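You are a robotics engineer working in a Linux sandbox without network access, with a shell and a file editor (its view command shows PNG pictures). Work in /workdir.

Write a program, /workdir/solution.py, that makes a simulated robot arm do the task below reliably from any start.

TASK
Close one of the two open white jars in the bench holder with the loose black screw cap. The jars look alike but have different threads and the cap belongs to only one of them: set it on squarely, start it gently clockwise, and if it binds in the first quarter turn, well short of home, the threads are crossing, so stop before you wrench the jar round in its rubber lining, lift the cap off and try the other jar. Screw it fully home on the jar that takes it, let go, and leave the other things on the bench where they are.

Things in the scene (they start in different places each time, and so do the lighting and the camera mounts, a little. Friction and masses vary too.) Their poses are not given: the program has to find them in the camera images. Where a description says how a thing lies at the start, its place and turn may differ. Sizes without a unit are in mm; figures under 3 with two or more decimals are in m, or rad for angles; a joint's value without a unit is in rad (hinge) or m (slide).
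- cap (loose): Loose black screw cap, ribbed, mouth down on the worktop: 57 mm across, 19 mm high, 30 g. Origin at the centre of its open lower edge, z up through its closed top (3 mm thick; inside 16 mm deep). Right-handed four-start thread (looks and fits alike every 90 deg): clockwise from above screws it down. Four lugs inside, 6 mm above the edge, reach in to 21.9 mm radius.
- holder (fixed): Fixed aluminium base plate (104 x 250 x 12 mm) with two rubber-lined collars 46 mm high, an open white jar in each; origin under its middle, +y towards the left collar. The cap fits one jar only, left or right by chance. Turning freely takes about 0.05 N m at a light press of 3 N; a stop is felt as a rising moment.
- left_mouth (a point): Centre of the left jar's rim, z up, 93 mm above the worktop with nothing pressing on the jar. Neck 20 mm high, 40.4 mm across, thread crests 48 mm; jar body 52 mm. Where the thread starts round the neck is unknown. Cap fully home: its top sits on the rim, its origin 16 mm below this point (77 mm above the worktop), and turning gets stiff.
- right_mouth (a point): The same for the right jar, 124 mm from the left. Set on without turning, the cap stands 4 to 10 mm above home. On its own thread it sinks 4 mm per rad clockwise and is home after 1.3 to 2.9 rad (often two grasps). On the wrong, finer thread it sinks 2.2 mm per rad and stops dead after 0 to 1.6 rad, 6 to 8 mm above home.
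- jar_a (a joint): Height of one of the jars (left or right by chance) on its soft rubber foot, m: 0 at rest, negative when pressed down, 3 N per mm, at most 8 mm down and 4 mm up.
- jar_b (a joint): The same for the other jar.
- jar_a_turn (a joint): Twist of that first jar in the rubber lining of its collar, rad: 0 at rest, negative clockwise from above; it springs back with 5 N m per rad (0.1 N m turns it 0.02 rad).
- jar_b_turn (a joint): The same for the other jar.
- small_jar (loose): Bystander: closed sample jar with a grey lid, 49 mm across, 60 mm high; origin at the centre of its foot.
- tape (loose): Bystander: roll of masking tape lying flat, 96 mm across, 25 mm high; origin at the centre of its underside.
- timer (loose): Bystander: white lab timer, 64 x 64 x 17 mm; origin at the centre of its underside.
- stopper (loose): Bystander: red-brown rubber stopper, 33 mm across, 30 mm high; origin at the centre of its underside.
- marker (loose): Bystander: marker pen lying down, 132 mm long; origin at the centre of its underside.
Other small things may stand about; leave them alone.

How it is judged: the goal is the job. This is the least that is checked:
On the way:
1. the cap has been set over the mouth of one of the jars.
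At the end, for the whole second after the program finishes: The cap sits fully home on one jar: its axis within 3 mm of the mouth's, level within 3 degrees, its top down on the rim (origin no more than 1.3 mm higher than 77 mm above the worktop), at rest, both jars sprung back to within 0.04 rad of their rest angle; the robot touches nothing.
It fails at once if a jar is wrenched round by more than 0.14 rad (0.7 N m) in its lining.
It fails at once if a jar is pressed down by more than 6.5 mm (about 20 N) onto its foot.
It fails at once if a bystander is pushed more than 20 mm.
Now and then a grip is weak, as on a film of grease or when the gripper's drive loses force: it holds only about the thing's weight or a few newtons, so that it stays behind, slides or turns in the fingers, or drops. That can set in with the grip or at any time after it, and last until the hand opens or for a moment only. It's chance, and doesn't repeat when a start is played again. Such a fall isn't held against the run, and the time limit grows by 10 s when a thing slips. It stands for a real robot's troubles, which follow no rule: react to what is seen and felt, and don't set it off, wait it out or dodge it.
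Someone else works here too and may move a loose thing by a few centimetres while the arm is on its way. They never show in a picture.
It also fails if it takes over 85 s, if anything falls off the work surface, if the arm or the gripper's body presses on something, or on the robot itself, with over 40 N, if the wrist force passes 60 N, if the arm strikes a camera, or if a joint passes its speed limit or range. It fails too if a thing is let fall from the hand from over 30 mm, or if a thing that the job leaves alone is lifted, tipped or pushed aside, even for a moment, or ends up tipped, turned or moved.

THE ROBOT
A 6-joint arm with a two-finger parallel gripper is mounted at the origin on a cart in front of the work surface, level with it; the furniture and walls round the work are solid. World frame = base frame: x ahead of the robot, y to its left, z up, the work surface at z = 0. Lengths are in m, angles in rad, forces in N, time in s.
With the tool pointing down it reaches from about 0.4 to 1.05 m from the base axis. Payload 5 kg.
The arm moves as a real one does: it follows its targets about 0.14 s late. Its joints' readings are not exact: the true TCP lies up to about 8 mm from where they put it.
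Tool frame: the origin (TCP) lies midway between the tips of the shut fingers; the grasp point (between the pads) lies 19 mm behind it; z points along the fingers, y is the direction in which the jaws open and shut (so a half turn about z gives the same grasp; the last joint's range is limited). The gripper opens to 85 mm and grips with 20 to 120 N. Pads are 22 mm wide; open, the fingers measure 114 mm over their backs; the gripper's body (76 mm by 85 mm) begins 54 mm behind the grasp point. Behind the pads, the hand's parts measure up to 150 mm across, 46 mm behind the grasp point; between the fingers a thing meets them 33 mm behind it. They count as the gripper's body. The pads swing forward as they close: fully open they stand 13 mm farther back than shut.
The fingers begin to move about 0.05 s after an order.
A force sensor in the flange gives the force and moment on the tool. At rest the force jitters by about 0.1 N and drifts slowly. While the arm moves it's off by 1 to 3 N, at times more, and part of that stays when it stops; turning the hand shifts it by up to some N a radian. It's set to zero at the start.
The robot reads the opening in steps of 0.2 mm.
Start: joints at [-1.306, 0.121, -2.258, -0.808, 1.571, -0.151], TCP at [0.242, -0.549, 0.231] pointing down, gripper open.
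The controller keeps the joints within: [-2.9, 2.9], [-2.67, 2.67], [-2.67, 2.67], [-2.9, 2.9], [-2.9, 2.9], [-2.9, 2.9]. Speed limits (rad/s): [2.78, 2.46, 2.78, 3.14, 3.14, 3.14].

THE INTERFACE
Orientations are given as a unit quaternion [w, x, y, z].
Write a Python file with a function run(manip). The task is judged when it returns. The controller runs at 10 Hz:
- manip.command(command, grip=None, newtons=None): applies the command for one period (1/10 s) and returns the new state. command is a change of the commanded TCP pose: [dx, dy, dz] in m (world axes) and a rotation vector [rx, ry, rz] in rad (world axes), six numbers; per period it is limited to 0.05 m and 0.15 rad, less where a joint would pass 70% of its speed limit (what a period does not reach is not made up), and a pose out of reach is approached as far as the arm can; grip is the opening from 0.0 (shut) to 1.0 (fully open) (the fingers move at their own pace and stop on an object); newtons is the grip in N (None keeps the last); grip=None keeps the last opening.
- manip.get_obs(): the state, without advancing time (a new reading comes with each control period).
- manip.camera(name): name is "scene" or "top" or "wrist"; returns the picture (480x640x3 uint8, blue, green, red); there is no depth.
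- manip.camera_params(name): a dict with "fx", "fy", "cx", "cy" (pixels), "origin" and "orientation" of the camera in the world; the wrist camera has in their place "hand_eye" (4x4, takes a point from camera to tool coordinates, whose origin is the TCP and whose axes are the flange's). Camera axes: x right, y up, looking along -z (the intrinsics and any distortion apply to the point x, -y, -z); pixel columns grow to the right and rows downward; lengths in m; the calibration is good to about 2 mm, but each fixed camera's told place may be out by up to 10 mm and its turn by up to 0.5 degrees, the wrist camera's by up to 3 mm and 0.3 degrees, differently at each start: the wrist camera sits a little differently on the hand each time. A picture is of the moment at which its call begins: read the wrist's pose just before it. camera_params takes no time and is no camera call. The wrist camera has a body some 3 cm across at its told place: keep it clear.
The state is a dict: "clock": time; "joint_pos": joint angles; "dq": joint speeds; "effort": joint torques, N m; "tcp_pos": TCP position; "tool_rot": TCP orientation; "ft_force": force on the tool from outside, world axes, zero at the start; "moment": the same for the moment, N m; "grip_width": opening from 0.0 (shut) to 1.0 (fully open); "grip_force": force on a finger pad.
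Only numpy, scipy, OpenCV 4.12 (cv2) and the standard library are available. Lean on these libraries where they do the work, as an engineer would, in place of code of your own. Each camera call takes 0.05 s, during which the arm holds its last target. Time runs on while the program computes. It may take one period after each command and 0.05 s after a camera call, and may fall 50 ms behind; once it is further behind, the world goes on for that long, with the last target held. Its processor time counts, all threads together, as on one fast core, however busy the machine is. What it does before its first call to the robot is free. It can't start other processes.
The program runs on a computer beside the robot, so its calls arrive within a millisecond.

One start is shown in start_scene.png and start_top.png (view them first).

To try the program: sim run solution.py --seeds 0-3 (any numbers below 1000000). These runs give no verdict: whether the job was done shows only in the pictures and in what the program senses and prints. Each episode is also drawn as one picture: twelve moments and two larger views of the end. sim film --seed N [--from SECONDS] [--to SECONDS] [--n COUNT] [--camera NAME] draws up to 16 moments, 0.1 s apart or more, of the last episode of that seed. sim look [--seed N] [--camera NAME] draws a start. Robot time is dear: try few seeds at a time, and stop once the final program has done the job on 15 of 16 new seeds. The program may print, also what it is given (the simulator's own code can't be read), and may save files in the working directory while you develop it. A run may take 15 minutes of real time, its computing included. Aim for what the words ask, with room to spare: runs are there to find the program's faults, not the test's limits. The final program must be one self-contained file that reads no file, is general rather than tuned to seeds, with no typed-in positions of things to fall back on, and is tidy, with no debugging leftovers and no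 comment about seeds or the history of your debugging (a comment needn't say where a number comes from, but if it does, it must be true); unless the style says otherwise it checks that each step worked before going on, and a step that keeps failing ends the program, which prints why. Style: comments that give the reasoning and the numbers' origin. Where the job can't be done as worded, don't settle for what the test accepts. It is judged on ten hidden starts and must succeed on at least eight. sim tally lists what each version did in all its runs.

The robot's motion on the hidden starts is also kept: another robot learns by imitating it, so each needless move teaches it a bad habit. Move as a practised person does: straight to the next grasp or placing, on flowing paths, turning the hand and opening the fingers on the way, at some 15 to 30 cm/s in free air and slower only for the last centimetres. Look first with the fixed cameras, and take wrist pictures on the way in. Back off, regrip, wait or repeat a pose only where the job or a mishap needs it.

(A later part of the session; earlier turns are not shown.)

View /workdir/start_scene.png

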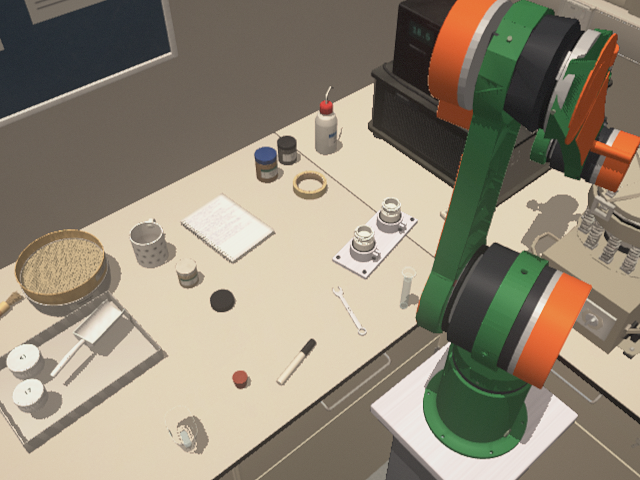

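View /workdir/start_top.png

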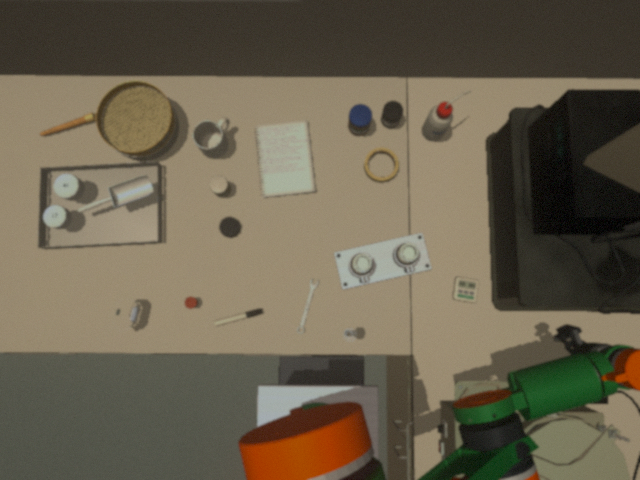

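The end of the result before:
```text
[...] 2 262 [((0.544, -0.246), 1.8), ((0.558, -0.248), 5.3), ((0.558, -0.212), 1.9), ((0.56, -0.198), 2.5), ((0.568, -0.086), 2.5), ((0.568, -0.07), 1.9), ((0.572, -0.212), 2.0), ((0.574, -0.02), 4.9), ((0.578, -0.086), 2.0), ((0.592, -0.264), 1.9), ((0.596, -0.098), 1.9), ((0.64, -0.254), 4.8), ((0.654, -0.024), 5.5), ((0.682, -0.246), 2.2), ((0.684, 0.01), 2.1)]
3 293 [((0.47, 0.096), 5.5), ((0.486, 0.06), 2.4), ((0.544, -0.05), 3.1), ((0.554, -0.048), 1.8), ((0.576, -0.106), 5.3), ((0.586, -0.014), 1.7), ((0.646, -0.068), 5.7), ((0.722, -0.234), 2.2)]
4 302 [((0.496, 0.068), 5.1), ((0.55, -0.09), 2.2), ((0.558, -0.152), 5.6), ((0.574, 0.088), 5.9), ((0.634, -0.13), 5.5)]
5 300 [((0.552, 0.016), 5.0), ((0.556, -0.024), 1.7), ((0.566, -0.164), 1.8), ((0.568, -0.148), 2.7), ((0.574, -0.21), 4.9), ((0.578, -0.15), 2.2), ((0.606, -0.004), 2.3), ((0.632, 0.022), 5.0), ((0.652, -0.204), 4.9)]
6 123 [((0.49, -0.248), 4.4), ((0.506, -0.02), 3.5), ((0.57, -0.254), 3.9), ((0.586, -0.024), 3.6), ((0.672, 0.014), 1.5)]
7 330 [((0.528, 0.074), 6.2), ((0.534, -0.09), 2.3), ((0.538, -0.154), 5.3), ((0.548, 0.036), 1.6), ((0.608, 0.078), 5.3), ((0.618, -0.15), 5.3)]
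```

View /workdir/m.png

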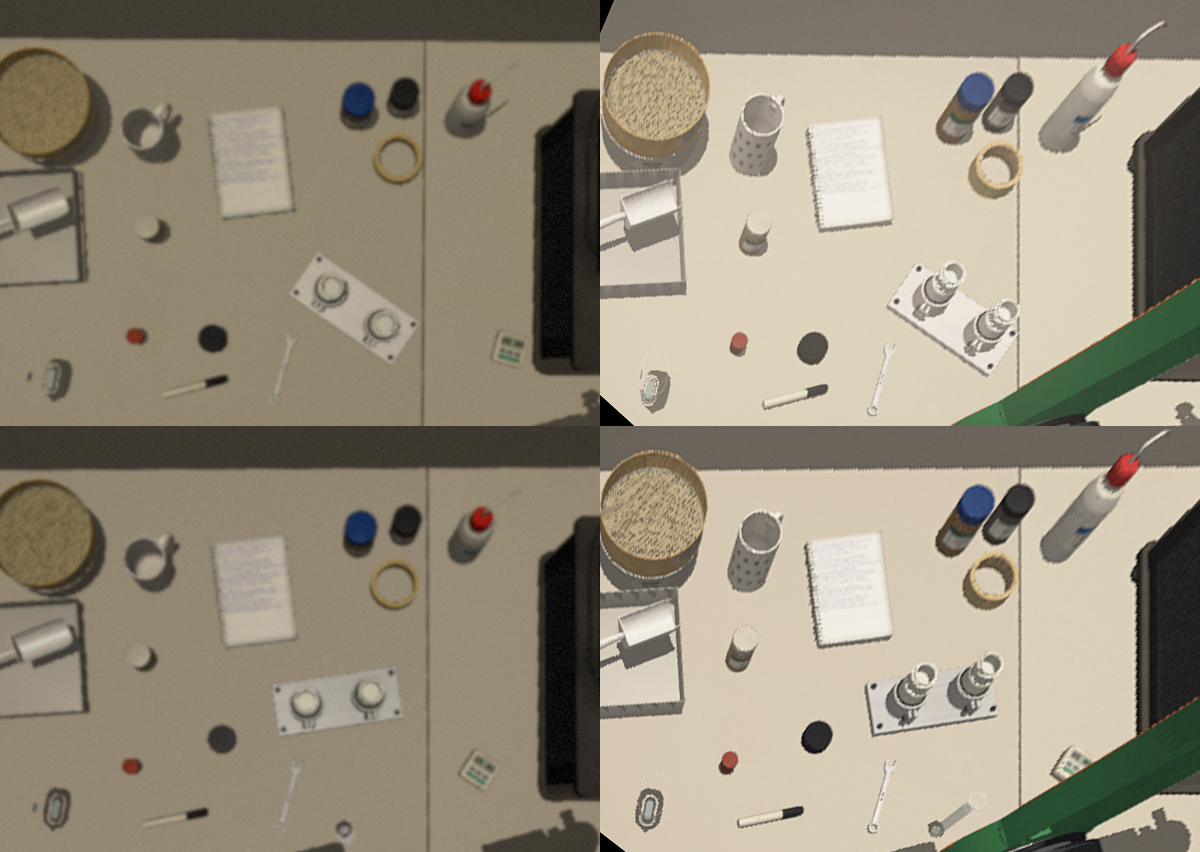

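```bash
cd /workdir; cat > lib1.py <<'E'
import cv2,numpy as np,pickle,itertools,os,time
from scipy.spatial.transform import Rotation as Rot
def rq(q): return Rot.from_quat([q[1],q[2],q[3],q[0]]).as_matrix()
class Cam:
    def __init__(s,p,obs=None):
        s.K=np.array([[p['fx'],0,p['cx']],[0,p['fy'],p['cy']],[0,0,1]])
        if obs is None: s.o=p['origin']; s.R=rq(p['orientation'])@np.diag([1,-1,-1])
        else:
            R=rq(obs['tool_rot']); H=p['hand_eye']; s.o=obs['tcp_pos']+R@H[:3,3]; s.R=R@H[:3,:3]@np.diag([1,-1,-1])
    def proj(s,P):
        c=(P-s.o)@s.R@s.K.T; return c[...,:2]/c[...,2:]
    def back(s,uv,z):
        uv=np.asarray(uv,float); d=np.concatenate([uv,np.ones(uv.shape[:-1]+(1,))],-1)@np.linalg.inv(s.K).T@s.R.T
        return s.o+d*((z-s.o[2])/d[...,2:])
def rect(im,c,z,res=0.002):
    X,Y=np.meshgrid(np.arange(0.25,1.1,res),np.arange(-0.6,0.6,res),indexing='ij')
    uv=c.proj(np.stack([X,Y,X*0+z],-1)).astype('f4')
    return cv2.remap(im,uv[...,0],uv[...,1],cv2.INTER_CUBIC)
def holder(im,c):
    r=rect(im,c,.012);g=cv2.GaussianBlur(np.log(cv2.cvtColor(r,6).astype('f4')+8),(0,0),1)
    xx=cv2.Sobel(g,-1,2,0,ksize=5);yy=cv2.Sobel(g,-1,0,2,ksize=5);xy=cv2.Sobel(g,-1,1,1,ksize=5)
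    l=((xx+yy)/2-np.sqrt((xx-yy)**2/4+xy**2))
    pk=np.argwhere((l==cv2.dilate(l,np.ones((7,7))))&(l>3)); P=pk*.002+[.25,-.6]
    best=None
    for a,b in itertools.combinations(P,2):
        if abs(np.linalg.norm(a-b)-.228)<.006:
            u=(a-b)/np.linalg.norm(a-b)
            for s in(1,-1):
                n=np.array([-u[1],u[0]])*.08*s
                e=sum(np.linalg.norm(P-q-n,axis=1).min() for q in(a,b))
                if best is None or e<best[0]: best=(e,(a+b+n)/2,u*np.sign(u[1]))
    return best
def cap(im,c):
    g=np.log(cv2.cvtColor(rect(im,c,.017),6).astype('f4')+8)
    y,x=np.mgrid[-20:21,-20:21];t=(np.hypot(x,y)>14.3).astype('f4')
    s=cv2.matchTemplate(g,t,cv2.TM_CCOEFF_NORMED); s[260:]=0
    k=np.array(np.unravel_index(s.argmax(),s.shape))
    return (k+20)*.002+[.25,-.6],s.max()
def yaw_of(o):
    R=rq(o['tool_rot']);return np.arctan2(R[1,0],R[0,0])
class Arm:
    def __init__(s,m):
        s.m=m;s.o=m.get_obs();s.p=np.r_[s.o['tcp_pos'],yaw_of(s.o)];s.log=[];s.pics=[];s.wp=m.camera_params('wrist');s.tag=''
    def step(s,p,**k):
        d=p-s.p;s.o=s.m.command([*d[:3],0,0,d[3]],**k);s.p=np.array(p);s.log.append(dict(s.o,cmd=s.p.copy(),tag=s.tag))
    def snap(s):
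        o=s.m.get_obs();s.pics.append((s.tag,o,s.m.camera('wrist')))
    def go(s,p,T,every=0,**k):
        a=s.p.copy();n=int(T*10)
        for i in range(1,n+1):
            u=i/n;s.step(a+(np.array(p)-a)*u*u*(3-2*u),**k)
            if every and i%every==0:s.snap()
    def wait(s,n,**k):
        for i in range(n):s.step(s.p,**k)
E
cat lib1.py > probe1.py; cat >> probe1.py <<'E'
def run(m):
    A=Arm(m);top=m.camera('top');tp=m.camera_params('top');c=Cam(tp)
    e,h,u=holder(top,c);cp,sc=cap(top,c);print(e,h,u,cp,sc)
    L=h+u*.062;R=h-u*.062
    A.tag='start';A.snap()
    A.tag='m1';A.go([*(h-[.05,0]),.22,0],2.6,every=4)
    A.wait(5);A.tag='hold';A.snap()
    A.tag='m2';A.go([*L,.13,0],1.2,every=4);A.wait(5);A.tag='L';A.snap()
    A.tag='turn';A.go([*L,.13,1.4],2,every=10);A.wait(5);A.snap()
    A.go([*L,.13,-1.5],4,every=10);A.wait(5);A.snap()
    A.tag='m3';A.go([*cp,.13,1.0],3,every=10);A.wait(5);A.tag='cap';A.snap()
    A.go([*cp,.05,1.0],1,every=3);A.wait(5);A.snap()
    os.makedirs('d1',exist_ok=True)
    pickle.dump(dict(log=A.log,pics=A.pics,wp=A.wp,top=top,tp=tp,h=h,u=u,cp=cp),open('d1/%d.pkl'%int(cp[0]*1e3),'wb'))
E
sim run probe1.py --seeds 0; cat > v1.py <<'E'
from lib1 import *
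import sys,glob
d=pickle.load(open(sys.argv[1],'rb'))
I=[]
for t,o,im in d['pics']:
    im=im.copy();cv2.putText(im,'%d %s %.1f'%(len(I),t,o['clock']),(5,20),0,.7,(0,0,255),2);I.append(im)
idx=eval(sys.argv[2]); I=[I[i] for i in idx if i<len(I)]
while len(I)%3:I.append(I[0]*0)
cv2.imwrite('m.png',np.vstack([np.hstack(I[i:i+3]) for i in range(0,len(I),3)]))
E
python3 v1.py d1/*.pkl "[2,3,4,7,9,11,14,19,23,24,26,27]"
```

View /workdir/m.png

```text
seed 0: ran (19.61 s, 0.06 s of it while the program computed)
  peaks (forces smoothed over 0.04 s; joint_speed as a share of its limit): {'wrist_N': 1.16, 'joint_speed': 0.34}
  printed:
    0.001075887097383405 [ 0.48409972 -0.1112498 ] [0.56875489 0.82250707] [0.424 0.172] 0.9427093
seed 0 drawn, picture: /workdir/pics/film_9_0.png
1 run
```

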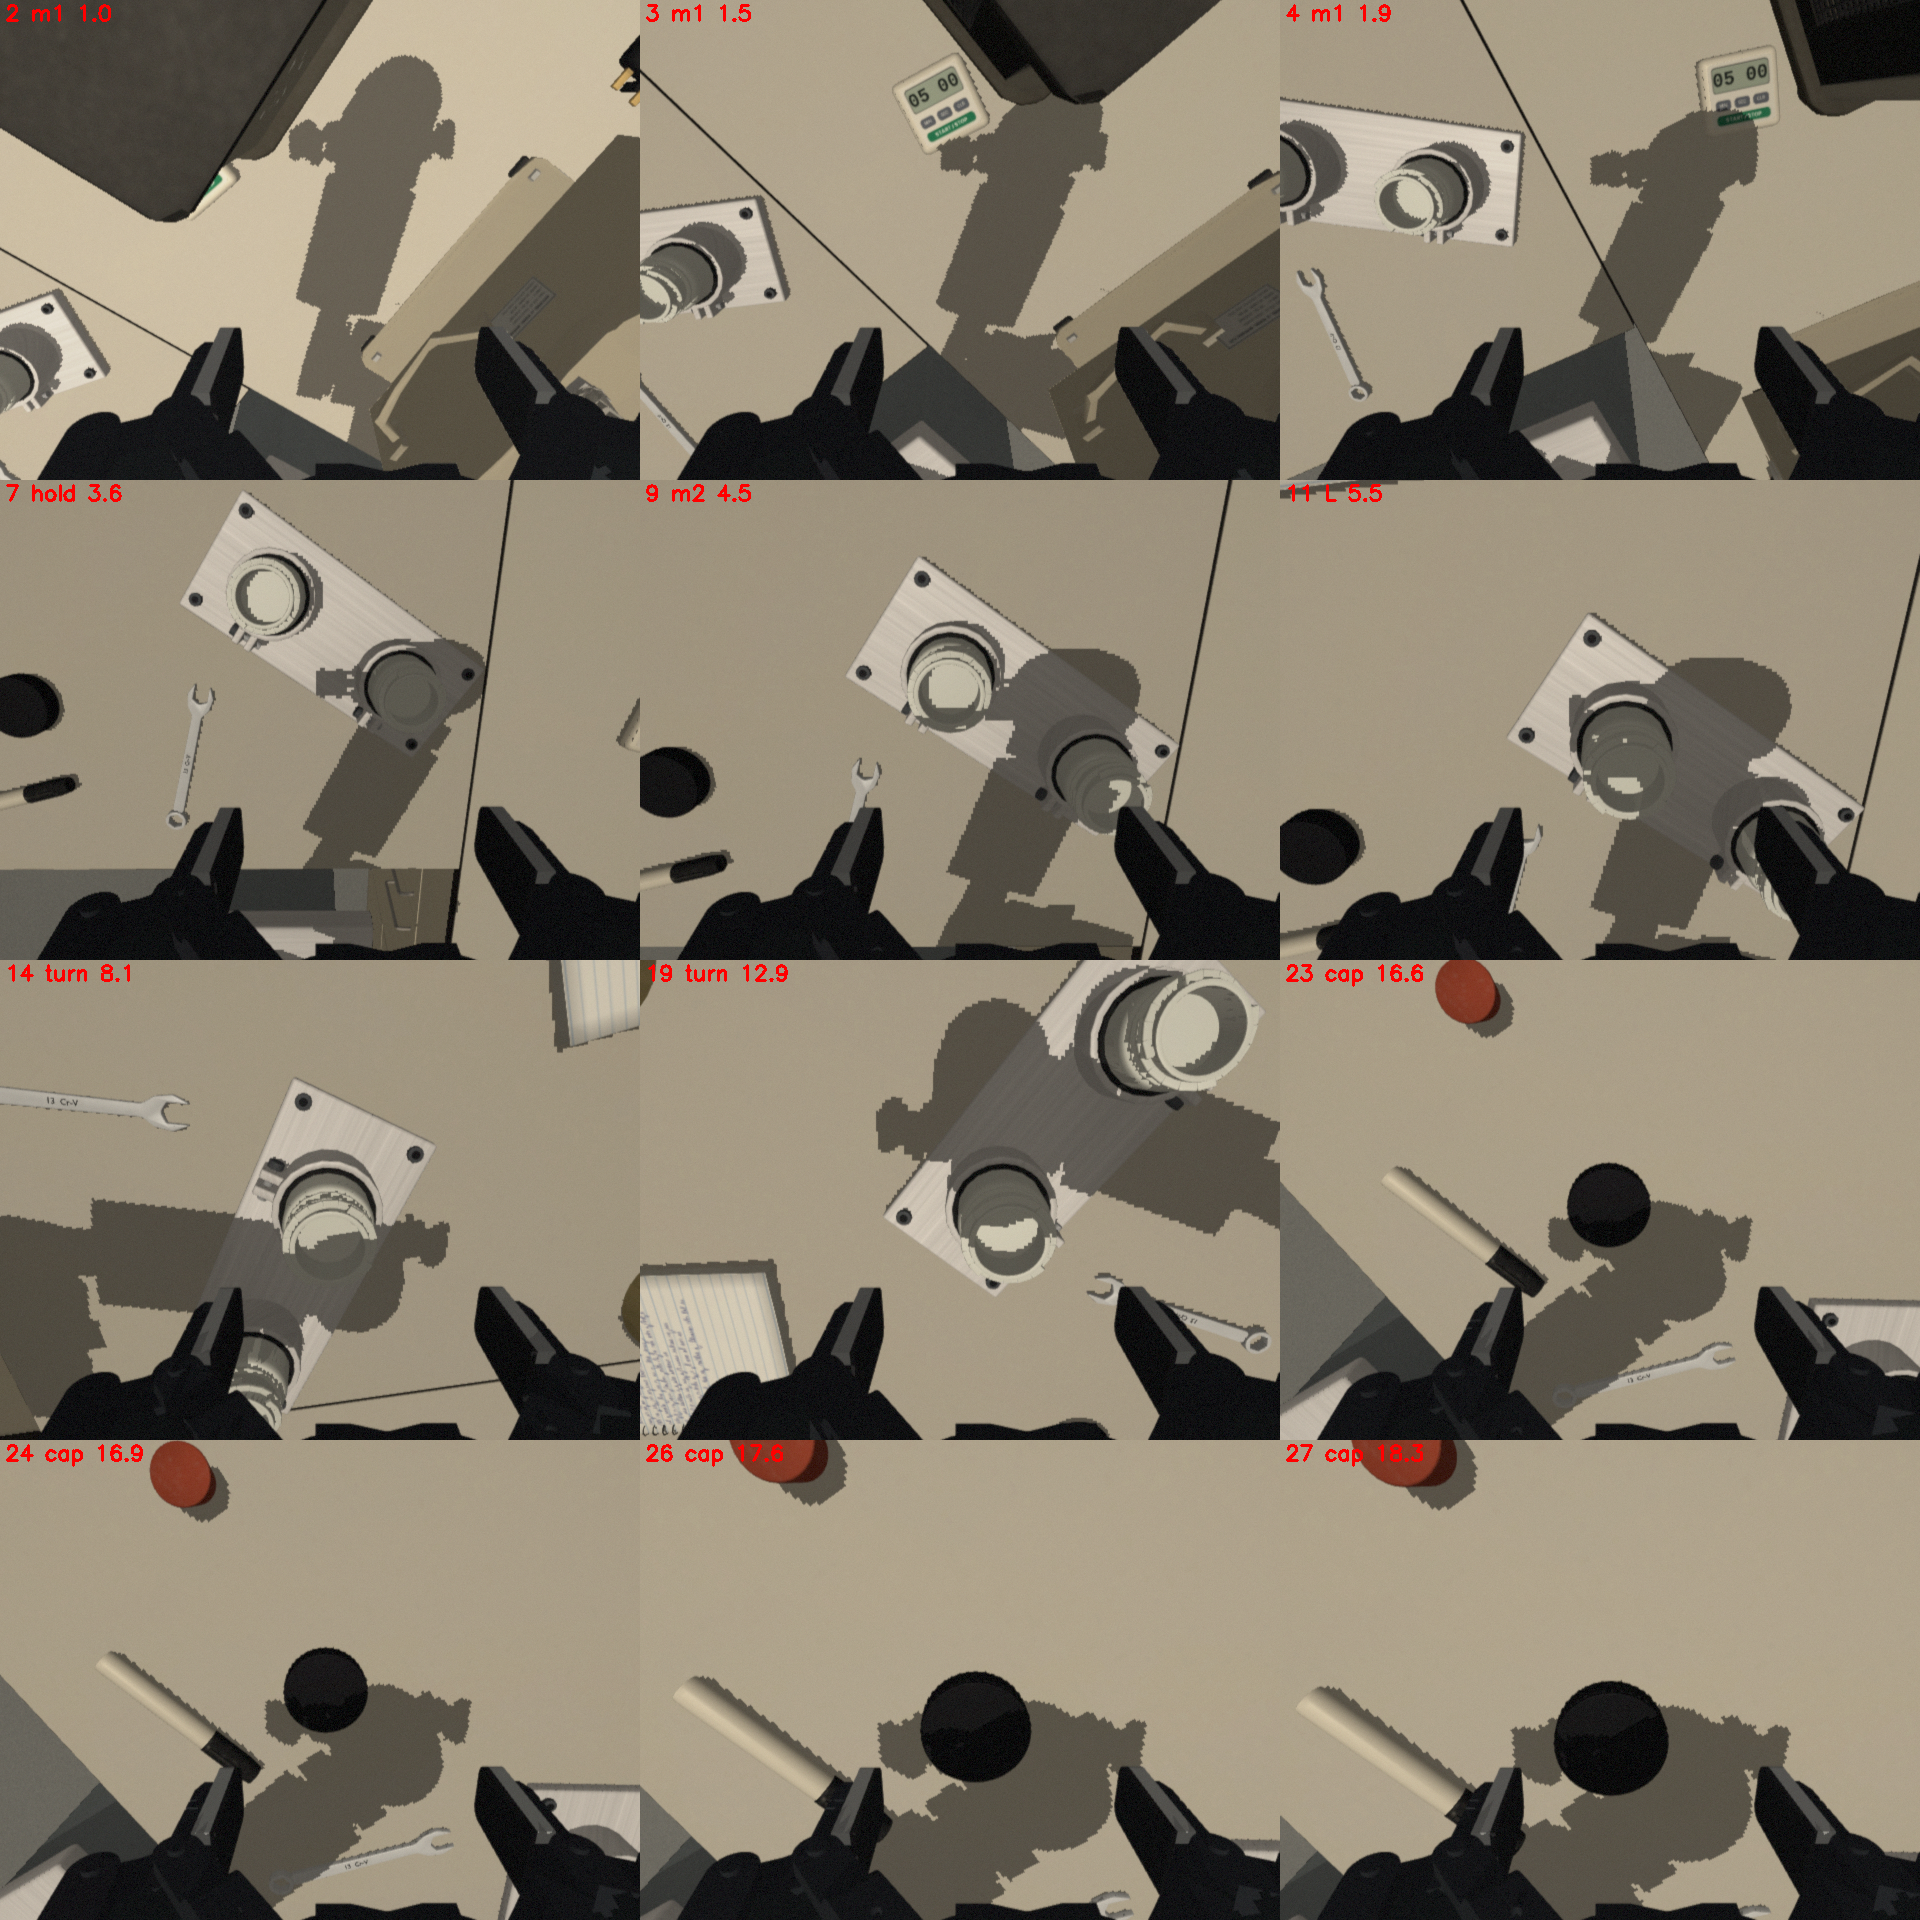

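```bash
cd /workdir; python3 -c "import matplotlib; print(matplotlib.__version__)"; python3 -c "
from lib1 import *
import glob
np.set_printoptions(precision=3,suppress=True,linewidth=200)
d=pickle.load(open(glob.glob('d1/*')[0],'rb'))
for l in d['log'][::3]: print('%.2f'%l['clock'],l['tag'],l['cmd'],(l['tcp_pos']-l['cmd'][:3])*1e3,'%.3f %.2f'%(yaw_of(l)-l['cmd'][3],l['joint_pos'][5]),l['ft_force'],l['moment'])
r=lambda a:cv2.resize((255*(a/255.)**.6).astype('u1'),None,fx=3,fy=3,interpolation=cv2.INTER_CUBIC)
P=d['pics']
cv2.imwrite('w.png',np.vstack([np.hstack([r(P[7][2][0:200,160:480]),r(P[11][2][140:340,210:530])]),np.hstack([r(P[27][2][220:420,170:490]),r(P[14][2][280:480,300:620])])]))
"
```

View /workdir/w.png

View /workdir/pics/film_9_0.png

```text
0.26 m1 [ 0.243 -0.547  0.231 -1.15 ] [-0.828 -1.886  0.044] -0.005 -0.15 [-0.081  0.13   0.005] [0.002 0.006 0.001]
0.56 m1 [ 0.254 -0.521  0.23  -1.081] [ -6.323 -14.443  -0.005] -0.037 -0.17 [-1.458  0.457 -1.091] [-0.026  0.038  0.002]
0.91 m1 [ 0.276 -0.47   0.229 -0.949] [-10.053 -24.338   1.026] -0.062 -0.23 [-1.971 -1.188 -1.382] [-0.041  0.069  0.001]
1.26 m1 [ 0.306 -0.404  0.227 -0.774] [-12.097 -30.092   2.55 ] -0.076 -0.30 [-3.554 -0.8    0.285] [-0.054  0.111  0.01 ]
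1.61 m1 [ 0.338 -0.33   0.225 -0.577] [-10.852 -26.038   2.338] -0.069 -0.37 [-4.473  1.089  0.305] [-0.017  0.175  0.018]
1.91 m1 [ 0.371 -0.256  0.224 -0.381] [-13.533 -32.378   1.642] -0.084 -0.41 [-5.244 -1.464 -0.325] [-0.025  0.208  0.031]
2.26 m1 [ 0.4   -0.189  0.222 -0.206] [-11.456 -28.466   2.144] -0.073 -0.44 [-6.781 -1.212  0.703] [-0.059  0.267  0.052]
2.61 m1 [ 0.422 -0.139  0.221 -0.074] [ -8.181 -19.039   1.913] -0.049 -0.45 [-8.174 -3.512 -0.594] [-0.124  0.281  0.056]
2.96 m1 [ 0.433 -0.113  0.22  -0.005] [-2.98  -5.658  0.32 ] -0.015 -0.45 [-8.471 -2.939  0.391] [-0.1    0.282  0.068]
3.26 m1 [ 0.434 -0.111  0.22   0.   ] [-0.195 -0.794  0.432] -0.001 -0.45 [-8.502 -3.65  -0.149] [-0.134  0.299  0.067]
3.56 m1 [ 0.434 -0.111  0.22   0.   ] [-0.016 -0.757  0.607] -0.001 -0.45 [-9.001 -3.768 -0.106] [-0.134  0.312  0.077]
3.91 m2 [ 0.447 -0.103  0.206  0.   ] [-6.986 -5.92  12.042] -0.000 -0.44 [-8.612 -3.35  -0.226] [-0.133  0.334  0.074]
4.26 m2 [ 0.477 -0.086  0.175  0.   ] [-13.3    -8.147  13.799] 0.000 -0.39 [-8.453 -4.778  0.707] [-0.153  0.314  0.061]
4.61 m2 [ 0.506 -0.068  0.144  0.   ] [-10.684  -4.96    5.575] 0.003 -0.33 [-9.118 -2.828 -0.758] [-0.11   0.327  0.079]
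4.91 m2 [ 0.519 -0.06   0.13   0.   ] [-3.773 -1.766  1.581] 0.002 -0.30 [-7.867 -3.395 -0.364] [-0.11   0.285  0.068]
5.26 m2 [ 0.519 -0.06   0.13   0.   ] [ 0.732 -0.518  2.389] 0.000 -0.29 [-8.767 -3.984  0.184] [-0.135  0.31   0.066]
5.61 turn [ 0.519 -0.06   0.13   0.01 ] [ 0.128 -0.34   0.895] -0.010 -0.29 [-8.72  -3.206 -0.173] [-0.119  0.307  0.067]
5.91 turn [ 0.519 -0.06   0.13   0.146] [-0.049 -0.286  0.458] -0.071 -0.36 [-8.699 -4.367  0.07 ] [-0.138  0.31   0.079]
6.21 turn [ 0.519 -0.06   0.13   0.394] [-0.049 -0.289  0.458] -0.115 -0.57 [-9.949 -6.241  0.011] [-0.212  0.318  0.082]
6.51 turn [ 0.519 -0.06   0.13   0.7  ] [-0.05  -0.286  0.456] -0.135 -0.85 [-11.846  -8.305  -0.444] [-0.269  0.356  0.119]
6.86 turn [ 0.519 -0.06   0.13   1.006] [-0.049 -0.287  0.458] -0.129 -1.17 [ -9.519 -10.264   0.541] [-0.332  0.342  0.128]
7.16 turn [ 0.519 -0.06   0.13   1.254] [-0.048 -0.287  0.459] -0.101 -1.44 [ -8.466 -11.576   1.384] [-0.438  0.311  0.146]
7.46 turn [ 0.519 -0.06   0.13   1.39 ] [-0.049 -0.286  0.458] -0.047 -1.63 [ -7.814 -13.526  -0.388] [-0.487  0.261  0.154]
7.81 turn [ 0.519 -0.06   0.13   1.4  ] [-0.049 -0.287  0.459] -0.001 -1.69 [ -6.895 -13.478  -0.601] [-0.463  0.238  0.137]
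8.11 turn [ 0.519 -0.06   0.13   1.4  ] [ 0.194 -0.361  0.624] 0.000 -1.69 [ -6.805 -13.536  -0.437] [-0.464  0.237  0.144]
8.46 turn [ 0.519 -0.06   0.13   1.354] [ 0.195 -0.359  0.624] 0.029 -1.67 [ -7.612 -13.665   0.056] [-0.472  0.255  0.154]
8.76 turn [ 0.519 -0.06   0.13   1.224] [ 0.195 -0.362  0.624] 0.063 -1.58 [ -7.077 -12.956  -0.384] [-0.462  0.271  0.14 ]
9.06 turn [ 0.519 -0.06   0.13   1.026] [ 0.194 -0.358  0.623] 0.091 -1.41 [-10.347 -12.733  -0.151] [-0.431  0.335  0.152]
9.41 turn [ 0.519 -0.06   0.13   0.774] [ 0.194 -0.36   0.623] 0.109 -1.17 [-10.649 -10.636   0.607] [-0.37   0.356  0.137]
9.71 turn [ 0.519 -0.06   0.13   0.482] [ 0.195 -0.36   0.624] 0.129 -0.90 [-10.618  -8.5    -0.881] [-0.305  0.357  0.128]
10.01 turn [ 0.519 -0.06   0.13   0.167] [ 0.197 -0.361  0.626] 0.138 -0.59 [-10.942  -4.87   -1.584] [-0.206  0.359  0.099]
10.36 turn [ 0.519 -0.06   0.13  -0.159] [ 0.197 -0.36   0.625] 0.119 -0.25 [-8.632 -3.963  0.089] [-0.115  0.299  0.075]
10.66 turn [ 0.519 -0.06   0.13  -0.479] [ 0.196 -0.361  0.624] 0.138 0.05 [-5.57  -2.538  0.353] [-0.057  0.222  0.041]
10.96 turn [ 0.519 -0.06   0.13  -0.78 ] [ 0.196 -0.361  0.625] 0.128 0.36 [-3.273  0.043 -0.901] [0.002 0.15  0.026]
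11.26 turn [ 0.519 -0.06   0.13  -1.047] [ 0.198 -0.358  0.626] 0.112 0.65 [-2.973 -0.457  0.106] [0.001 0.101 0.009]
11.61 turn [ 0.519 -0.06   0.13  -1.265] [ 0.197 -0.36   0.626] 0.089 0.89 [-0.796 -0.055  0.244] [0.006 0.017 0.004]
11.91 turn [ 0.519 -0.06   0.13  -1.419] [ 0.196 -0.363  0.624] 0.061 1.07 [ 2.417 -0.349  0.272] [-0.004 -0.066  0.006]
12.21 turn [ 0.519 -0.06   0.13  -1.495] [ 0.195 -0.359  0.623] 0.025 1.18 [ 2.137 -0.897 -0.057] [-0.017 -0.068  0.   ]
12.56 turn [ 0.519 -0.06   0.13  -1.5  ] [ 0.192 -0.41   0.625] 0.001 1.21 [ 2.21  -0.302  0.015] [-0.02  -0.077 -0.006]
12.86 turn [ 0.519 -0.06   0.13  -1.5  ] [ 0.186 -0.453  0.625] -0.000 1.21 [ 2.327 -0.363 -0.091] [-0.013 -0.073  0.003]
13.21 m3 [ 0.517 -0.054  0.13  -1.43 ] [ 2.693 -5.487  0.637] -0.044 1.19 [ 2.698 -1.492  0.082] [-0.054 -0.08  -0.009]
13.51 m3 [ 0.509 -0.036  0.13  -1.24 ] [ 3.82  -9.324  0.23 ] -0.092 1.07 [ 1.038  0.378 -0.151] [-0.016 -0.042 -0.001]
13.81 m3 [ 0.499 -0.01   0.13  -0.96 ] [  5.269 -12.664   0.282] -0.129 0.86 [-1.876 -0.845  0.526] [-0.005  0.028 -0.001]
14.16 m3 [ 0.486  0.021  0.13  -0.62 ] [  6.199 -14.478   0.48 ] -0.147 0.60 [-3.427  0.718  0.212] [-0.029  0.115  0.015]
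14.46 m3 [ 0.472  0.056  0.13  -0.25 ] [  6.483 -15.643   0.331] -0.162 0.31 [-6.193 -1.615 -0.727] [-0.054  0.224  0.039]
14.76 m3 [0.458 0.09  0.13  0.12 ] [  6.425 -15.304   0.4  ] -0.160 0.01 [-8.669 -3.236  0.068] [-0.123  0.287  0.066]
15.11 m3 [0.445 0.122 0.13  0.46 ] [  4.486 -10.799   0.414] -0.119 -0.30 [-10.539  -5.549   0.718] [-0.23   0.351  0.095]
15.41 m3 [0.434 0.148 0.13  0.74 ] [  4.669 -11.084   0.345] -0.115 -0.52 [-10.228  -9.195   0.75 ] [-0.292  0.368  0.127]
15.71 m3 [0.427 0.165 0.13  0.93 ] [ 4.161 -6.643  0.771] -0.073 -0.70 [ -8.55  -10.078   1.109] [-0.342  0.313  0.123]
16.01 m3 [0.424 0.172 0.13  1.   ] [ 2.002 -1.465  0.722] -0.018 -0.80 [ -9.946 -10.877   0.58 ] [-0.37   0.333  0.137]
16.36 m3 [0.424 0.172 0.13  1.   ] [ 1.185 -0.168  0.68 ] -0.001 -0.81 [ -9.539 -11.396  -0.059] [-0.398  0.337  0.141]
16.71 cap [0.424 0.172 0.128 1.   ] [ 1.098 -0.104  2.857] -0.000 -0.81 [ -9.571 -11.12   -0.265] [-0.395  0.34   0.135]
17.06 cap [0.424 0.172 0.102 1.   ] [ 1.039  0.052 11.195] 0.000 -0.81 [ -9.048 -11.882   0.03 ] [-0.38   0.336  0.137]
17.41 cap [0.424 0.172 0.067 1.   ] [-2.651 -0.648  7.786] 0.000 -0.81 [ -9.868 -11.854  -1.66 ] [-0.412  0.344  0.14 ]
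17.76 cap [0.424 0.172 0.05  1.   ] [-2.911 -0.697 -1.406] 0.000 -0.81 [-10.483 -10.887  -0.895] [-0.372  0.353  0.138]
18.06 cap [0.424 0.172 0.05  1.   ] [2.032 0.239 2.161] 0.000 -0.81 [ -9.138 -11.136   0.163] [-0.378  0.315  0.133]
Traceback (most recent call last):
  File "<string>", line 1, in <module>
    import matplotlib; print(matplotlib.__version__)
    ^^^^^^^^^^^^^^^^^
ModuleNotFoundError: No module named 'matplotlib'
```

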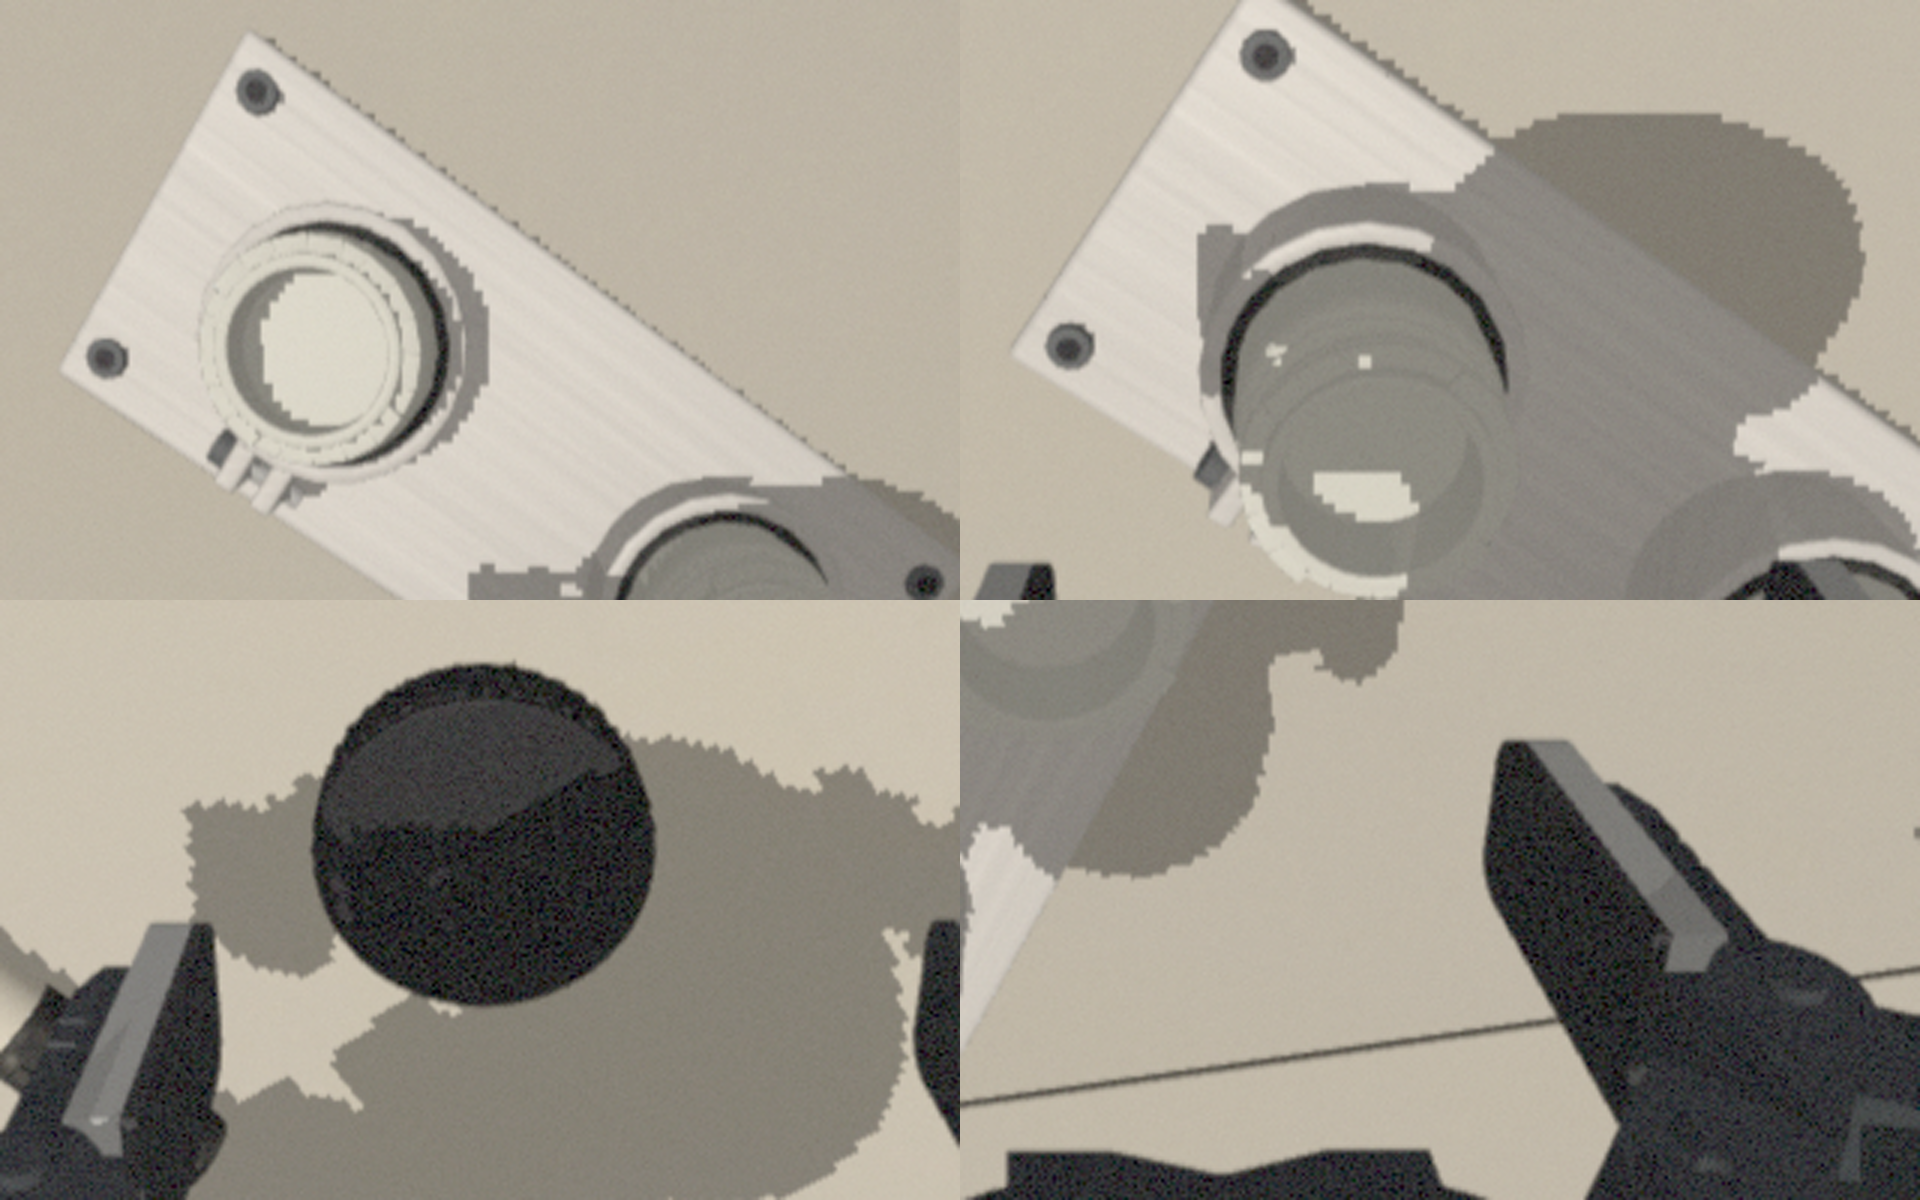

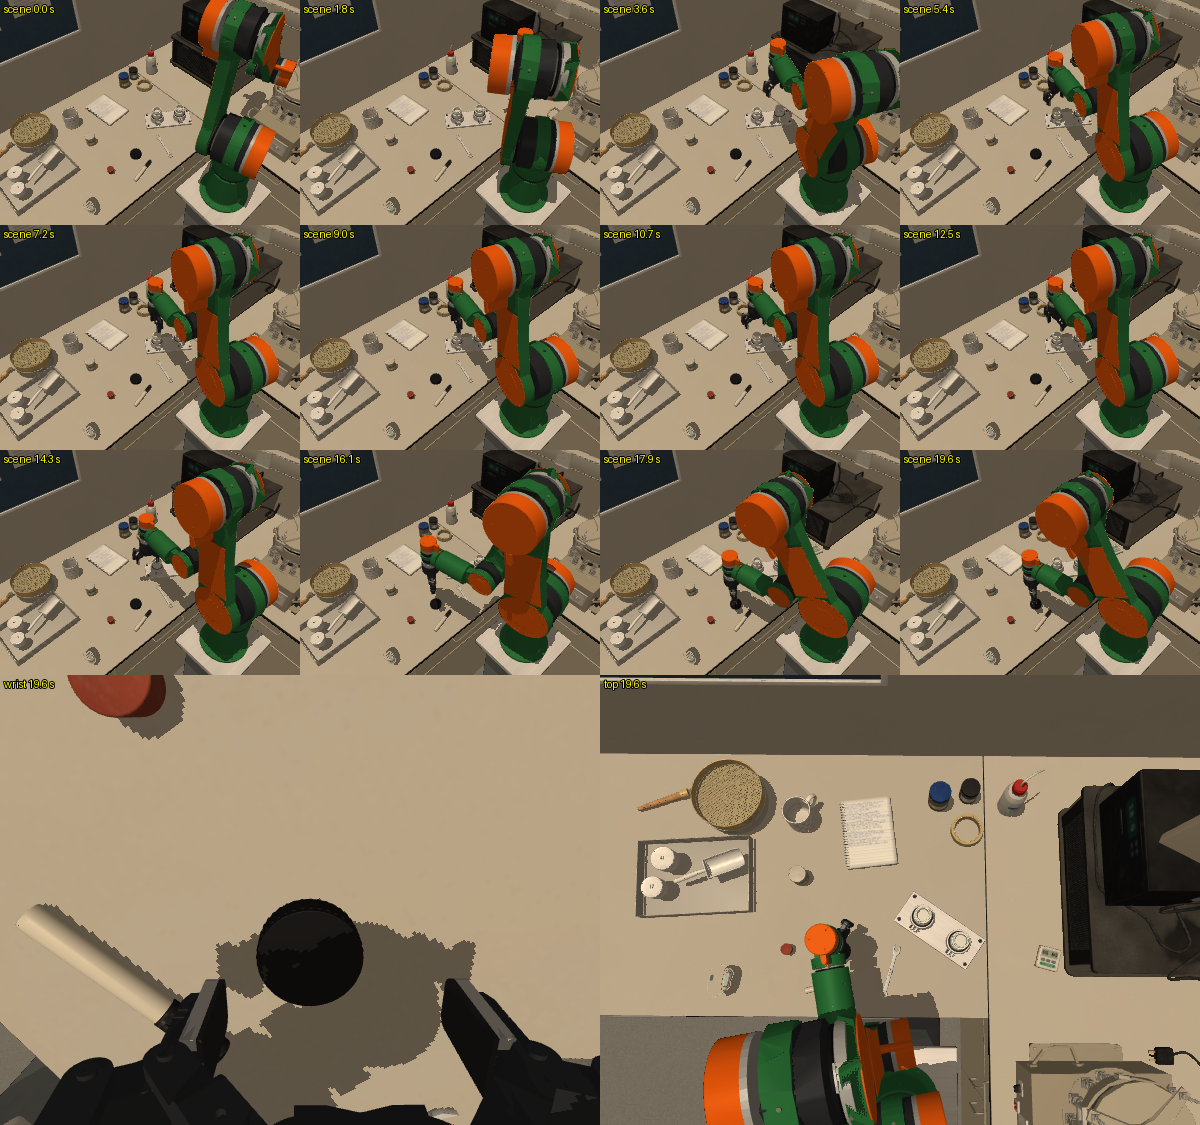

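```bash
cd /workdir; cat > cal.py <<'E'
from lib1 import *
import glob
from scipy.optimize import least_squares
from scipy.ndimage import map_coordinates,gaussian_filter1d
np.set_printoptions(precision=3,suppress=True,linewidth=200)
d=pickle.load(open(glob.glob('d1/*')[0],'rb'))
def edges(g,P,n,r):
    t=np.arange(-r,r+.01,.25)
    Q=P[:,None]+n[:,None]*t[None,:,None]
    v=map_coordinates(g,[Q[...,1],Q[...,0]],order=1,mode='nearest')
    dv=gaussian_filter1d(v,3,axis=1,order=1)*4; s=dv/(gaussian_filter1d(v,3,axis=1)+15)
    k=s.argmax(1); i=np.arange(len(P))
    w=np.clip(dv,0,None)**2*(abs(t[None]-t[k][:,None])<1.8)
    o=(w*t).sum(1)/(w.sum(1)+1e-9)
    return P+n*o[:,None],s[i,k]
def cam(o,x):
    H=d['wp']['hand_eye'].copy();H[:3,3]+=x[:3]*1e-3;H[:3,:3]=Rot.from_rotvec(x[3:6]*1e-3).as_matrix()@H[:3,:3]
    return Cam(dict(d['wp'],hand_eye=H),o)
def W(x,P): return Rot.from_rotvec([0,0,x[9]]).apply(P*1e-3)@Rot.from_rotvec([x[10]*1e-3,x[11]*1e-3,0]).as_matrix().T+x[6:9]*1e-3
def screws(x): return np.array([[a*x[12],b*x[13],14] for a in(1,-1) for b in(1,-1)])
x=np.r_[np.zeros(6),d['h']*1e3,0,np.arctan2(d['u'][1],d['u'][0])-np.pi/2,0,0,40,114,29,46,62]
F=[p for p in d['pics'][4:20]]
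for it,(rs,rr) in enumerate([(22,0),(6,0),(4,14),(4,5),(3,3)]):
    S=[];R=[]
    for k,(t,o,im) in enumerate(F):
        g=cv2.cvtColor(im,6).astype('f4');c=cam(o,x)
        lg=np.log(g+15);b=cv2.GaussianBlur(lg,(0,0),2.5)
        xx=cv2.Sobel(b,-1,2,0);yy=cv2.Sobel(b,-1,0,2);xy=cv2.Sobel(b,-1,1,1);l=((xx+yy)/2-np.sqrt((xx-yy)**2/4+xy**2))
        for j,p in enumerate(c.proj(W(x,screws(x)))):
            u,v=np.round(p).astype(int)
            if not(rs<u<639-rs and rs<v<320):continue
            w=l[v-rs:v+rs+1,u-rs:u+rs+1];a=np.unravel_index(w.argmax(),w.shape)
            if w.max()<.1:continue
            v2,u2=v-rs+a[0],u-rs+a[1];f=lambda q:(q[0]-q[2])/(2*(q[0]-2*q[1]+q[2]))
            S.append((k,j,np.array([u2+f(b[v2,u2-1:u2+2]),v2+f(b[v2-1:v2+2,u2])]),w.max()))
        if rr:
          for sg in(1,-1):
            a=np.linspace(0,2*np.pi,72,endpoint=False);ring=lambda r:W(x,np.c_[r*np.cos(a),sg*x[16]+r*np.sin(a),a*0+x[15]])
            P=c.proj(ring(x[14]));n=c.proj(ring(x[14]+1))-P;n/=np.linalg.norm(n,axis=1)[:,None]
            ctr=W(x,np.array([[0,sg*62,46.]]))[0];dirs=ring(1)-ctr;dirs[:,2]=0;dirs/=np.linalg.norm(dirs,axis=1)[:,None]
            to=c.o-ctr;vis=dirs@to>-0.01
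            E,s=edges(g,P,n,rr);ok=vis&(s>.25)&(P[:,1]<320)&(P.min(1)>5)&(P[:,0]<635)
            R.append((k,sg,a[ok],E[ok],n[ok]))
    def res(x,sp=False):
        C=[cam(o,x) for t,o,im in F];sw=W(x,screws(x))
        r1=np.concatenate([C[k].proj(sw[j])-p for k,j,p,_ in S])
        r2=np.concatenate([[]]+[((C[k].proj(W(x,np.c_[x[14]*np.cos(a),sg*x[16]+x[14]*np.sin(a),a*0+x[15]]))-E)*n).sum(1) for k,sg,a,E,n in R if len(a)])
        if sp:return r1,r2
        return np.r_[r1,r2*.5,x[:2]/10,x[2],x[3:6]/10,x[10:12]/20,(x[14:17]-[29,46,62])/100]
    x=least_squares(res,x,loss='soft_l1',f_scale=.4).x
    r1,r2=res(x,True);print(x,len(S),np.median(abs(r1)),len(r2),np.median(abs(r2)) if len(r2) else 0)
for s,r in zip(S,r1.reshape(-1,2)):print(s[0],s[1],s[2],r,'%.2f'%s[3])
np.save('x.npy',x)
# pad edges
for t,o,im in d['pics'][3:24:2]:
    g=cv2.cvtColor(im,6).astype('f4');out=[]
    for P,n in[([[242,340],[243,360]],[1,0]),([[479,340],[476,360]],[-1,0]),([[236,328],[226,328]],[0,-1]),([[486,327],[497,327]],[0,-1])]:
        E,s=edges(g,np.array(P,float),np.array([n,n],float),5);out+=list(E)
    print(np.array(out).ravel(),o['grip_width'])
c=cam({'tool_rot':[1,0,0,0],'tcp_pos':np.zeros(3)},x)
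print(c.back(np.array(out),-.013)*1e3)
E
python3 cal.py
```

```text
[  -0.995   -2.053    0.003  -10.475    6.057    0.793  474.086 -111.979    0.953   -0.604   -0.818   -1.04    39.621  112.983   29.      46.      62.   ] 38 0.10322995992611084 0 0
[  -1.063   -2.211    0.002  -10.94     6.412    0.381  474.106 -112.006    0.822   -0.604   -0.689   -0.78    39.631  113.005   29.      46.      62.   ] 40 0.1037770376449032 0 0
[  -0.905   -1.932    0.01   -10.378    6.777   -0.045  474.315 -112.094    0.531   -0.603   -0.94     1.571   39.668  113.042   29.151   43.126   61.565] 40 0.13222661099192123 955 0.1769292088812341
[  -0.605   -1.936    0.01   -10.317    5.867    0.074  474.245 -112.045    0.457   -0.603   -1.246    2.661   39.702  113.075   29.19    43.304   61.56 ] 40 0.1257090109870802 920 0.162569750687932
[  -0.627   -1.916    0.011  -10.269    5.955    0.089  474.253 -112.045    0.455   -0.603   -1.251    2.529   39.699  113.071   29.187   43.3     61.559] 40 0.12585853351438914 919 0.16821262395776057
0 1 [226.512 146.111] [-0.134  0.318] 0.19
0 3 [220.853 234.788] [-0.203  0.48 ] 0.20
1 0 [91.709 33.025] [0.28  0.357] 0.16
1 1 [360.249 144.75 ] [0.119 0.033] 0.21
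1 2 [ 70.173 132.488] [ 1.742 -0.443] 0.14
1 3 [324.938 228.518] [0.064 0.3  ] 0.22
2 0 [210.744  22.277] [ 0.24  -0.005] 0.14
2 1 [447.528 177.496] [0.315 0.023] 0.19
2 2 [166.796 115.12 ] [-0.034  0.038] 0.17
2 3 [394.719 251.588] [0.079 0.156] 0.23
3 0 [245.011  29.9  ] [0.113 0.03 ] 0.15
3 1 [467.953 194.285] [0.391 0.009] 0.18
3 2 [194.803 119.003] [-0.167 -0.025] 0.17
3 3 [411.362 264.271] [0.056 0.144] 0.20
4 0 [252.344  48.011] [ 0.116 -0.027] 0.14
4 1 [477.223 212.363] [ 0.166 -0.024] 0.21
4 2 [200.904 137.033] [-0.251 -0.006] 0.17
4 3 [419.307 282.469] [0.074 0.001] 0.20
5 0 [281.386  98.499] [-0.097 -0.07 ] 0.13
5 1 [522.876 271.487] [-0.101 -0.033] 0.21
5 2 [222.566 192.722] [-0.084 -0.007] 0.16
6 0 [309.779 150.037] [-0.001 -0.141] 0.13
6 2 [243.804 248.73 ] [-0.212 -0.143] 0.16
7 0 [311.497 158.54 ] [-0.181 -0.183] 0.14
7 2 [245.886 255.908] [-0.218  0.008] 0.17
8 0 [361.212 153.354] [-0.211  0.124] 0.15
8 2 [246.472 202.469] [ 0.088 -0.002] 0.15
9 0 [415.251 193.011] [-0.365  0.314] 0.17
9 2 [301.042 142.945] [0.005 0.188] 0.14
10 0 [415.408 194.584] [-0.163  0.297] 0.16
10 2 [302.953 141.914] [-0.127  0.178] 0.14
11 0 [397.431 171.75 ] [-0.197  0.243] 0.16
11 2 [271.8   162.121] [0.015 0.073] 0.14
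12 0 [319.395 154.94 ] [-0.148  0.032] 0.14
12 2 [243.648 247.439] [-0.057 -0.051] 0.17
13 0 [260.79  213.855] [-0.352  0.039] 0.14
13 1 [613.945  94.158] [-2.032  0.276] 0.13
13 2 [301.967 316.066] [-0.249 -0.057] 0.19
14 0 [262.893 256.878] [-0.52   0.018] 0.16
15 0 [263.073 257.806] [-0.393  0.124] 0.16
[241.454 340.    243.068 360.    477.641 340.    474.627 360.    236.    327.402 226.    327.099 486.    326.638 497.    326.288] 0.9990632318501169
[241.329 340.    243.024 360.    477.214 340.    474.571 360.    236.    327.468 226.    327.081 486.    326.377 497.    326.085] 0.9990632318501169
[241.442 340.    243.127 360.    477.245 340.    474.518 360.    236.    327.514 226.    327.158 486.    326.352 497.    326.154] 0.9990632318501169
[241.469 340.    243.074 360.    477.011 340.    474.545 360.    236.    327.365 226.    327.118 486.    326.429 497.    326.204] 0.9990632318501169
[241.442 340.    243.198 360.    477.017 340.    474.508 360.    236.    327.394 226.    327.144 486.    326.362 497.    325.268] 0.9990632318501169
[241.664 340.    243.067 360.    477.196 340.    474.568 360.    236.    327.131 226.    326.61  486.    326.381 497.    326.009] 0.9990632318501169
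[241.767 340.    243.2   360.    477.11  340.    474.719 360.    236.    327.384 226.    326.662 486.    326.346 497.    326.004] 0.9990632318501169
[241.401 340.    243.04  360.    477.17  340.    474.596 360.    236.    327.484 226.    327.141 486.    326.206 497.    325.878] 0.9990632318501169
[241.55  340.    242.974 360.    477.139 340.    474.588 360.    236.    327.365 226.    327.134 486.    326.23  497.    326.092] 0.9990632318501169
[241.47  340.    246.191 360.    477.116 340.    474.593 360.    236.    327.349 226.    327.121 486.    326.399 497.    326.089] 0.9990632318501169
[241.548 340.    243.014 360.    477.082 340.    474.536 360.    236.    324.157 226.    326.942 486.    326.352 497.    325.989] 0.9990632318501169
[[  2.213 -43.243 -13.   ]
 [ -6.274 -43.229 -13.   ]
 [  1.729  42.539 -13.   ]
 [ -6.814  42.639 -13.   ]
 [  8.731 -44.819 -13.   ]
 [  7.619 -48.469 -13.   ]
 [  7.37   45.074 -13.   ]
 [  7.498  49.04  -13.   ]]
```

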